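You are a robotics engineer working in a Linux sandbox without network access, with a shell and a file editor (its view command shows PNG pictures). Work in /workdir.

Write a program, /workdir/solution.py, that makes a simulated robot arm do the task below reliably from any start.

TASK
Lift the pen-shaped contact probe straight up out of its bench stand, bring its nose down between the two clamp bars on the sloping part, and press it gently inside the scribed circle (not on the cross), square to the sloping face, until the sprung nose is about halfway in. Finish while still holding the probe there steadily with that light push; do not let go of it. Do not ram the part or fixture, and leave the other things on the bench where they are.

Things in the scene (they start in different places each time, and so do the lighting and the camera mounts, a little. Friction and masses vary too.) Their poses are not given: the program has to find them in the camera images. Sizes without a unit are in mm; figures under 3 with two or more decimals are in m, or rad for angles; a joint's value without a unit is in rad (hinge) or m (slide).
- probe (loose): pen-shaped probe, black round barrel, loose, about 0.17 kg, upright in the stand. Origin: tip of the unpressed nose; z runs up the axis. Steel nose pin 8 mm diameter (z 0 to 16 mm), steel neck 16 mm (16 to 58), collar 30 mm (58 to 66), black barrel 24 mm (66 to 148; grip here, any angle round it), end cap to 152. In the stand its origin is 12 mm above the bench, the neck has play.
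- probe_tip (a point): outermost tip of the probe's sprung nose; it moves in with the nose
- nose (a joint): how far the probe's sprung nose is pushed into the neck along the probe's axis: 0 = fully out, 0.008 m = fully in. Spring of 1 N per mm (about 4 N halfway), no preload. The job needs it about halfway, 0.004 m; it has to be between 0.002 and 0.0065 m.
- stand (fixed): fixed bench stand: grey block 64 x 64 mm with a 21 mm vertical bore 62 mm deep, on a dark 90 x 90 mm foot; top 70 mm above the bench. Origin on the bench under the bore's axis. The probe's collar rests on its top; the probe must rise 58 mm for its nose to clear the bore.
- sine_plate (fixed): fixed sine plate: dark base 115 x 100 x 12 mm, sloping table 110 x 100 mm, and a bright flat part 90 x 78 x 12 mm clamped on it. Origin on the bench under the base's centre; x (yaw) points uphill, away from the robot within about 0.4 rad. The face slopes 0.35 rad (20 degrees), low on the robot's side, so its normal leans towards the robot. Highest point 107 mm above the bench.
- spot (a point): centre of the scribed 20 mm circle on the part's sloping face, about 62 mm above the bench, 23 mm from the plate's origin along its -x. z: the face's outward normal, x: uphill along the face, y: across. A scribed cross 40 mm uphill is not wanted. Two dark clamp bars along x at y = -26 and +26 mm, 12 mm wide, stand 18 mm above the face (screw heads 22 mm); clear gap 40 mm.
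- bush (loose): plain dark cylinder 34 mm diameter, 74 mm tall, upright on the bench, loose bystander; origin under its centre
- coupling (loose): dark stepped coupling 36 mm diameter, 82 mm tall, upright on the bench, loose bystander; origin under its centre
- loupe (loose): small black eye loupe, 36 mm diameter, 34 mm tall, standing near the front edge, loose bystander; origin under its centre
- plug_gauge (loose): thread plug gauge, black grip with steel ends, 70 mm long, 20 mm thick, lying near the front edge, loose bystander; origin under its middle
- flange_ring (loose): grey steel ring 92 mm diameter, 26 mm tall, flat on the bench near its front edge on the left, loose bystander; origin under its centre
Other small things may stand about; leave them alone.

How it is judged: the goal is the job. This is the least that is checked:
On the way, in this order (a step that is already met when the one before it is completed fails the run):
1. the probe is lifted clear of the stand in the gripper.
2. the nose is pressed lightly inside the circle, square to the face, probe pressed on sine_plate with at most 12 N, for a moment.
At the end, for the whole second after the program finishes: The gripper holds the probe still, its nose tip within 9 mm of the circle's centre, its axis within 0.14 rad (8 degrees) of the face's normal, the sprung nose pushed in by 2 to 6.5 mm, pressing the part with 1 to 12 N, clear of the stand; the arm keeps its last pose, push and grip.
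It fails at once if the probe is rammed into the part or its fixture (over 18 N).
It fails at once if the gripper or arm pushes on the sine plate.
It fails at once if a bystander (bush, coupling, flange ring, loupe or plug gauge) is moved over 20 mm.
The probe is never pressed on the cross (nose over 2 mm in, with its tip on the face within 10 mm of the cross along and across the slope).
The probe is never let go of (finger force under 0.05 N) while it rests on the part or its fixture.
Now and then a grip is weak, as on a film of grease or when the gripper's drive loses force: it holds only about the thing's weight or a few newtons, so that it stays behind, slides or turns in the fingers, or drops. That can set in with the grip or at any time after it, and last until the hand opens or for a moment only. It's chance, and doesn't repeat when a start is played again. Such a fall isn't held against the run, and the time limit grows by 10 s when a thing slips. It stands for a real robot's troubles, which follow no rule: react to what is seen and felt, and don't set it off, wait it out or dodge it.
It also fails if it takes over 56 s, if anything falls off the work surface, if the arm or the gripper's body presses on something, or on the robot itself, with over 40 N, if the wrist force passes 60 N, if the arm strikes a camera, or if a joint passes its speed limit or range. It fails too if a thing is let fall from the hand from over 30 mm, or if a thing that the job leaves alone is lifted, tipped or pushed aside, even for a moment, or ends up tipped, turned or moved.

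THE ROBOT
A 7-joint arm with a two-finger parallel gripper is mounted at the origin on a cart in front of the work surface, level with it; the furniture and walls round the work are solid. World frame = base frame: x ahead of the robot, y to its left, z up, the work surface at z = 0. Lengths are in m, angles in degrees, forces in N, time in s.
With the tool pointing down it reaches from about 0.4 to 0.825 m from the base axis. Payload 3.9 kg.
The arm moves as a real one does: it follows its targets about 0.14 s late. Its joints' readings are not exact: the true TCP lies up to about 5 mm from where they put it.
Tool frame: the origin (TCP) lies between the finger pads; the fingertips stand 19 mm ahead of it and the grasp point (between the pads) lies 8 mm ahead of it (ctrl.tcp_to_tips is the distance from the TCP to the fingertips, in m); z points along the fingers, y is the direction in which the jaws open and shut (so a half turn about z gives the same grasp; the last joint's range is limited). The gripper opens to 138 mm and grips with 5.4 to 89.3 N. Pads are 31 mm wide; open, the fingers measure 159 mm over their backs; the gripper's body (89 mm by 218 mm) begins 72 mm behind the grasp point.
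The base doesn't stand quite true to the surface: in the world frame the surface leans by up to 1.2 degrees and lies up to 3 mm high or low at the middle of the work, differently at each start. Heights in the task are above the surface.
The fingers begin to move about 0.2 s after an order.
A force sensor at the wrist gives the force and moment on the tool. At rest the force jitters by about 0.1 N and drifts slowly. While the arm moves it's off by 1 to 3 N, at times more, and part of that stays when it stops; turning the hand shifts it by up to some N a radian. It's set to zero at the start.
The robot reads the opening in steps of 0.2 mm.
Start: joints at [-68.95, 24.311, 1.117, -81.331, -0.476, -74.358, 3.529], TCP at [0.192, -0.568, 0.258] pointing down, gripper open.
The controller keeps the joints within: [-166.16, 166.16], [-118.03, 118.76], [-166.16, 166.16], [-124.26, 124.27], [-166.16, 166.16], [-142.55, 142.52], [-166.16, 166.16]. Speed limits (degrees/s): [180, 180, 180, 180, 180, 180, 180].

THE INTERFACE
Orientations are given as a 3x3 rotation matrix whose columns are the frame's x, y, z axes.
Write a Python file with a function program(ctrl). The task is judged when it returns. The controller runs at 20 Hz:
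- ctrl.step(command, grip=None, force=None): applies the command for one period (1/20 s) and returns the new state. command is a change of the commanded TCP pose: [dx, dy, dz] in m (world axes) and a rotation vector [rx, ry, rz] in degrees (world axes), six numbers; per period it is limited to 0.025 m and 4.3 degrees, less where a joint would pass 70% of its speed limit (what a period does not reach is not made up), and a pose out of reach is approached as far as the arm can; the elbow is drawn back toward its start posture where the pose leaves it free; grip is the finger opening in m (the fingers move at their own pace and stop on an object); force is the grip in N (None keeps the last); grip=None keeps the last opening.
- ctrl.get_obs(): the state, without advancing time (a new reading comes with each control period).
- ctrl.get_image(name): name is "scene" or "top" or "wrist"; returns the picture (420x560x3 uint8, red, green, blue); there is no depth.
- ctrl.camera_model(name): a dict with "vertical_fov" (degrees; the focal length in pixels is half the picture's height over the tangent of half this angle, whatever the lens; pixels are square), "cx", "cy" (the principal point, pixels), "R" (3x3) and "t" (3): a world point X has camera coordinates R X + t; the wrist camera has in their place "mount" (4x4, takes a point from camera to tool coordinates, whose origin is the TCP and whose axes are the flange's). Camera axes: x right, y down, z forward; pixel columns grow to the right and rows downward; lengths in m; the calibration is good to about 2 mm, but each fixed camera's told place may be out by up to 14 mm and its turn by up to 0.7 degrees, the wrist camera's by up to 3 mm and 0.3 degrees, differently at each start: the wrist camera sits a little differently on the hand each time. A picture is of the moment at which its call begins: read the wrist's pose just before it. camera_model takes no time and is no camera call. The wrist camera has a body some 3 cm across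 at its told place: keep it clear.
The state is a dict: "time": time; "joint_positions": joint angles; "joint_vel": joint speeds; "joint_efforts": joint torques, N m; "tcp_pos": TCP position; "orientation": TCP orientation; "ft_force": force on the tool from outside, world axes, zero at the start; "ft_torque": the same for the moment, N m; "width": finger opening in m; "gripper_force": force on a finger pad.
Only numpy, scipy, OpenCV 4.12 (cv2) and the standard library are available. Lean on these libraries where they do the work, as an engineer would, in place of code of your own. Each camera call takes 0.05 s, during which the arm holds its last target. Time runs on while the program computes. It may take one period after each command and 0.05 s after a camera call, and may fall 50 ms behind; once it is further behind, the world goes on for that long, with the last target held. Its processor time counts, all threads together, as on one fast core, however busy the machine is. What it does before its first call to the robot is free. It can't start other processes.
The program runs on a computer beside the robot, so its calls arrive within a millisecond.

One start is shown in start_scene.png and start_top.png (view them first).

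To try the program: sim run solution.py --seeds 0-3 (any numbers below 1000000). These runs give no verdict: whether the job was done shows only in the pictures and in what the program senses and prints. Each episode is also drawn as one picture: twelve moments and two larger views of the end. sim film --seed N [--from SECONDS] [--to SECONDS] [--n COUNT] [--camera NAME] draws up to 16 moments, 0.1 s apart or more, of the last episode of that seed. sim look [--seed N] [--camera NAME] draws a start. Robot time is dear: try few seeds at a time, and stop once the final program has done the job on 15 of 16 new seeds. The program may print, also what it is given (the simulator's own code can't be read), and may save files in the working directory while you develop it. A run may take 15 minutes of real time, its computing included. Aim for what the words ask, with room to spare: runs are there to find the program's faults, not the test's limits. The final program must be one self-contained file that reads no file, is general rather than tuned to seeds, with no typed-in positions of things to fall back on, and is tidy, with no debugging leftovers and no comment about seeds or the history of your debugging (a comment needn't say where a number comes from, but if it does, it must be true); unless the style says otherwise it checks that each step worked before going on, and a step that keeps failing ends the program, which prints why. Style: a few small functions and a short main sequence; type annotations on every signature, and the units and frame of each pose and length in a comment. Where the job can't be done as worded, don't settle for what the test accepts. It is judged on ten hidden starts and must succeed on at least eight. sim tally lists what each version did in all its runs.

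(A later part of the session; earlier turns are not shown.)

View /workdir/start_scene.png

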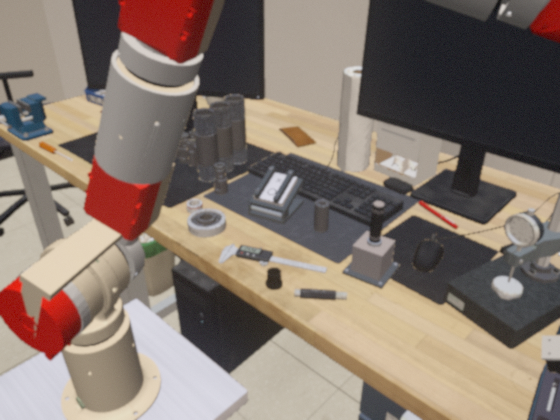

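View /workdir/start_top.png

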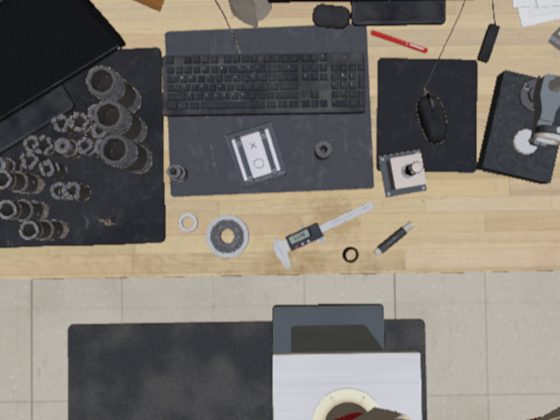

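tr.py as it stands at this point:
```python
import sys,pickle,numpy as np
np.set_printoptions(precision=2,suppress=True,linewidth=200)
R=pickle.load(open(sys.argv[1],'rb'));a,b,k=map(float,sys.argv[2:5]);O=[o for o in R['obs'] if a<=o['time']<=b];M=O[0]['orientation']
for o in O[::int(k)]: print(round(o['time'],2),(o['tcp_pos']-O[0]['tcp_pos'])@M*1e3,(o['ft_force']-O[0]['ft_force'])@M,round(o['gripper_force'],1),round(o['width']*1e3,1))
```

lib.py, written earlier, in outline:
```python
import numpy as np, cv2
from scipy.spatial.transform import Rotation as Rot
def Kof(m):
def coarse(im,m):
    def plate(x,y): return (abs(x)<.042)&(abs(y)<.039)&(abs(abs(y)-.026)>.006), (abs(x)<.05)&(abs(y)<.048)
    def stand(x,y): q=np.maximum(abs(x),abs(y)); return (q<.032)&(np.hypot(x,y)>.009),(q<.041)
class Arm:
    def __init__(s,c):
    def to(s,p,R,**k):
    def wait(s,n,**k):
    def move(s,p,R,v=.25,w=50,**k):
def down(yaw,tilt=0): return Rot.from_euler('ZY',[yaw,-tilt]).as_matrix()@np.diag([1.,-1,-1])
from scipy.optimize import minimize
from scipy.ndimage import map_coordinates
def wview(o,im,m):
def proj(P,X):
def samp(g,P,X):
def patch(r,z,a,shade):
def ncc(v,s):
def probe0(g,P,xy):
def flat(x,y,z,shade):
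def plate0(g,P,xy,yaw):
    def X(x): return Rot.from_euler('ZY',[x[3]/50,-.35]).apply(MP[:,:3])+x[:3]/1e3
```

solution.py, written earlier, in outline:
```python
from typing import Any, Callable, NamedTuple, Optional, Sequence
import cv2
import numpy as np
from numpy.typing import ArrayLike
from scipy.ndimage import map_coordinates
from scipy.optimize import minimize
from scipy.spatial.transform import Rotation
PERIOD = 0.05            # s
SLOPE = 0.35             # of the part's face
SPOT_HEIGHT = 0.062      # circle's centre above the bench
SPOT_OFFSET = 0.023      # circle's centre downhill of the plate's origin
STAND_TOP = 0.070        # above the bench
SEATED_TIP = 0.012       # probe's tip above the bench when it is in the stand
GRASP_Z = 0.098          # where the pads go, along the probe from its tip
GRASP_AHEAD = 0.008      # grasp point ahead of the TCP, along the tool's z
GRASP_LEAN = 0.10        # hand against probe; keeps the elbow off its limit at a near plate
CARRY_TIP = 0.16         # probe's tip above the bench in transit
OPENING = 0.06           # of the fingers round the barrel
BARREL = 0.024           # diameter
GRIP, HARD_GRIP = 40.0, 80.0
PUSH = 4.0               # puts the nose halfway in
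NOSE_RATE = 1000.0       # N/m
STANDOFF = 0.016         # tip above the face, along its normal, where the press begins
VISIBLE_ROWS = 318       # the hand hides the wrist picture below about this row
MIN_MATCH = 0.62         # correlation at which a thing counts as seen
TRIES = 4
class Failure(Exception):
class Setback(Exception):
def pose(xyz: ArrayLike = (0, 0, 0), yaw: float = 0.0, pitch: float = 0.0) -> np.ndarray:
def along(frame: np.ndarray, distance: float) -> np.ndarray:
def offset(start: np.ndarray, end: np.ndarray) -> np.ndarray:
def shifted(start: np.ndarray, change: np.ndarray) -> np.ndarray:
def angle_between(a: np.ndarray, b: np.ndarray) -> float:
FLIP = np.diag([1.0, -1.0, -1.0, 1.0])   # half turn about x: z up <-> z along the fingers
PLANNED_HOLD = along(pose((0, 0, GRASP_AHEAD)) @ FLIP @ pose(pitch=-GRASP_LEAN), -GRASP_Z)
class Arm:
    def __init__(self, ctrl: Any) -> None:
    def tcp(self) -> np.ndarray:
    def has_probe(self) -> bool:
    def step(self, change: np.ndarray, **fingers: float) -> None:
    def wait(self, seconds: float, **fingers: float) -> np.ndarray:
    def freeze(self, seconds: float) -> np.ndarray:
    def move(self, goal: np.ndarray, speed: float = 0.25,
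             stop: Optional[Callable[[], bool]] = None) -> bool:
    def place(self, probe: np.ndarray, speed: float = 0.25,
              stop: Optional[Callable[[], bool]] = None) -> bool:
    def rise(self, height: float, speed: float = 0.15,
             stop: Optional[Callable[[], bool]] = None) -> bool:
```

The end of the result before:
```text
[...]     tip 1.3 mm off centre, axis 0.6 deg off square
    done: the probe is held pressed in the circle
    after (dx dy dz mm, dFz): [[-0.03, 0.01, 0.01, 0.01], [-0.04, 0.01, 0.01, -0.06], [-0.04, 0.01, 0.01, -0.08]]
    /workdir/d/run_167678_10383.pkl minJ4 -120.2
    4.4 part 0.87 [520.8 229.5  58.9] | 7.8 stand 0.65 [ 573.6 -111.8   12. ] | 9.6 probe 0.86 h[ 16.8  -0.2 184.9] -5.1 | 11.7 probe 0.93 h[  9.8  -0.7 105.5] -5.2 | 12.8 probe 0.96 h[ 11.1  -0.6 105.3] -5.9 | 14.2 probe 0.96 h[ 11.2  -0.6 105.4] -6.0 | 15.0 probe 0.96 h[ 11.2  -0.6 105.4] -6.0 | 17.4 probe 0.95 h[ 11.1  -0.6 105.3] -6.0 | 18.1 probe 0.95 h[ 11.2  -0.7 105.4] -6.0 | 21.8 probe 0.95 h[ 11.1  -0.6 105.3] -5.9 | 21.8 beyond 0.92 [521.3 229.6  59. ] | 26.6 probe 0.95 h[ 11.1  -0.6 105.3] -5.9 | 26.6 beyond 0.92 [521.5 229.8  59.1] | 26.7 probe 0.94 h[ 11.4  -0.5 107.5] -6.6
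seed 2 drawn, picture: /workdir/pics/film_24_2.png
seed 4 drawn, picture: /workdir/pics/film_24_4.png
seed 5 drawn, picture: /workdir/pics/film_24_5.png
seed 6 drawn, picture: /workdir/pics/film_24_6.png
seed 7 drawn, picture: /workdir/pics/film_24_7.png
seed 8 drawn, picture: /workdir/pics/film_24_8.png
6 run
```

```bash
cd /workdir; python3 tr.py d/run_168011* 11.8 14.6 3; echo; python3 tr.py d/run_166703* 11.8 13.3 2
cat > t5.py <<'E'
from solution import *
import pickle,glob
from lib import wview
np.set_printoptions(precision=2,suppress=True,linewidth=200)
def V(s):
    T=pose(s[1]['tcp_pos']);T[:3,:3]=s[1]['orientation'];return View(*wview(*s[1:]),T)
O=[]
for f in sorted(glob.glob('d/run_16[678]*')):
    I=pickle.load(open(f,'rb'))['img'];v=V(I[1]);fr=v.tcp@PLANNED_HOLD;fr=along(fr,-.04)
    r,s=fit(v,PART,fr,(.03,.03,.002,.05,0));out=[]
    for name,M in (('marks',PART[:(90+16+8)]),('ends',PART[114:158])):
        q,s2=fit(v,M,r,(.001,.001,.002,0.01,0));out.append(((np.linalg.inv(r)@q)[:3,3]*1e3,round(s2,2)))
    v=V(I[2]);fr=pose(along(v.tcp@PLANNED_HOLD,-.1)[:3,3]);e=np.minimum(np.hypot(*cv2.spatialGradient(v.grey.astype(np.uint8))),150)
    sc=[fit(v._replace(grey=e),STAND_EDGES,fr@pose((dx,dy,0),.8),(.03,.03,.002,.8 if dx==0 and dy==0 else .3,0))[1] for dx,dy in((0,0),(.1,0),(0,.09),(0,-.09))]
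    print(f,out,np.array(sc),'null probe',[round(fit(v,PROBE,fr@pose((0,dy,0)),(.009,.006,0,0,.1),GRASP_Z)[1],2) for dy in (.045,-.045,.09)])
    O.append(np.vstack([I[2][2][90:290,200:400,::-1],cv2.cvtColor((e[90:290,200:400]*1.7).astype('u1'),8)]))
cv2.imwrite('m.png',cv2.resize(np.hstack(O),None,fx=1.5,fy=1.5))
E
python3 t5.py
```

View /workdir/m.png

```text
11.8 [0. 0. 0.] [0. 0. 0.] 0.0 60.0
11.95 [-0.13  0.06  0.12] [-0.04 -0.25  0.05] 0.0 60.0
12.1 [-0.25  0.11  0.23] [-0.06 -0.15  0.3 ] 0.0 60.0
12.25 [-0.36  0.16  0.34] [-0.04 -0.13  0.07] 0.0 30.5
12.4 [-0.38  0.1   0.28] [-0.02 -0.32 -0.49] 39.9 23.3
12.6 [-0.54  0.18  0.35] [ 0.15 -0.39  0.67] 9.9 23.8
12.75 [-0.63  0.24  0.35] [ 0.42 -0.55  0.96] 9.8 23.8
12.9 [-2.56  0.98 -0.41] [-0.34 -0.64  1.44] 9.8 23.8
13.05 [-2.37  0.76 -5.56] [-0.51 -0.23  1.96] 9.8 23.8
13.2 [ -2.06   0.35 -15.27] [-0.16  0.04  1.38] 9.8 23.8
13.35 [ -2.28   0.09 -22.1 ] [-0.01  0.1   0.83] 9.8 23.8
13.5 [ -2.43   0.02 -24.47] [-0.13 -0.37  1.02] 9.8 23.8
13.7 [ -2.47   0.   -24.81] [-0.17 -0.29  1.24] 9.8 23.8
13.9 [ -2.42  -0.03 -24.94] [-0.3  -0.18  1.36] 9.8 23.8
14.05 [ -2.5   -0.05 -24.99] [ 0.12 -0.15  1.53] 9.8 23.8
14.2 [ -1.24  -1.15 -26.26] [-0.64  0.    1.  ] 9.8 23.8
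14.35 [ -0.08  -2.06 -27.  ] [ 0.06  0.06 -0.06] 9.8 23.8
14.55 [ -1.36  -1.49 -25.76] [-0.12 -0.62 -0.51] 9.8 23.8

11.81 [0. 0. 0.] [0. 0. 0.] 0.0 30.5
11.91 [-0.01 -0.11  0.05] [0.04 0.2  0.53] 40.0 23.3
12.06 [-0.03 -0.09  0.05] [-0.19 -0.2   0.67] 40.0 23.3
12.16 [-0.07  0.02  0.05] [-0.04  0.02  0.76] 40.0 23.3
12.26 [-0.09  0.03  0.05] [0.05 0.14 0.83] 40.0 23.3
12.36 [-0.34 -0.02  0.06] [0.94 0.56 0.83] 40.0 23.3
12.46 [-2.26 -0.43  0.11] [ 1.42 -0.4   2.1 ] 40.0 23.3
12.56 [-2.75 -0.55 -1.9 ] [ 2.63 -0.38  3.13] 40.0 23.3
12.66 [-3.2  -0.44 -8.46] [ 1.05 -0.24  1.51] 40.0 23.3
12.76 [ -3.63  -0.22 -14.81] [0.04 0.16 1.42] 40.0 23.3
12.86 [ -3.73  -0.03 -19.83] [-0.48 -0.1   1.88] 40.0 23.3
12.96 [ -3.26   0.07 -23.08] [0.27 0.16 1.31] 11.8 23.6
13.06 [ -3.08   0.05 -24.18] [0.15 0.   2.22] 40.0 23.3
13.21 [ -2.83   0.08 -24.57] [ 0.28 -0.07  2.11] 40.0 23.3
d/run_166686_11682.pkl [(array([0.43, 0.06, 1.05]), np.float64(0.97)), (array([-0.34,  2.52,  2.21]), np.float64(1.0))] [0.77 0.37 0.28 0.28] null probe [np.float64(0.29), np.float64(0.3), np.float64(0.19)]
d/run_166703_8173.pkl [(array([1.19, 0.05, 0.01]), np.float64(0.97)), (array([-0.49,  1.25,  1.6 ]), np.float64(1.0))] [0.81 0.17 0.27 0.25] null probe [np.float64(0.28), np.float64(0.27), np.float64(0.26)]
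d/run_166753_12187.pkl [(array([ 0.56, -0.04,  1.28]), np.float64(0.97)), (array([-0.28,  0.5 ,  2.93]), np.float64(1.0))] [0.74 0.25 0.24 0.42] null probe [np.float64(0.3), np.float64(0.31), np.float64(0.2)]
d/run_166754_12451.pkl [(array([0.68, 0.03, 1.25]), np.float64(0.97)), (array([-0.42,  2.09,  1.4 ]), np.float64(1.0))] [0.78 0.29 0.42 0.29] null probe [np.float64(0.19), np.float64(0.29), np.float64(0.19)]
d/run_167678_10383.pkl [(array([ 0.9 , -0.11,  1.51]), np.float64(0.96)), (array([-0.39,  2.02,  1.63]), np.float64(1.0))] [0.65 0.23 0.24 0.45] null probe [np.float64(0.26), np.float64(0.21), np.float64(0.28)]
d/run_168011_8530.pkl [(array([ 1.46, -0.1 ,  2.59]), np.float64(0.96)), (array([-0.54,  1.89,  0.72]), np.float64(1.0))] [0.81 0.18 0.21 0.25] null probe [np.float64(0.3), np.float64(0.32), np.float64(0.2)]
```

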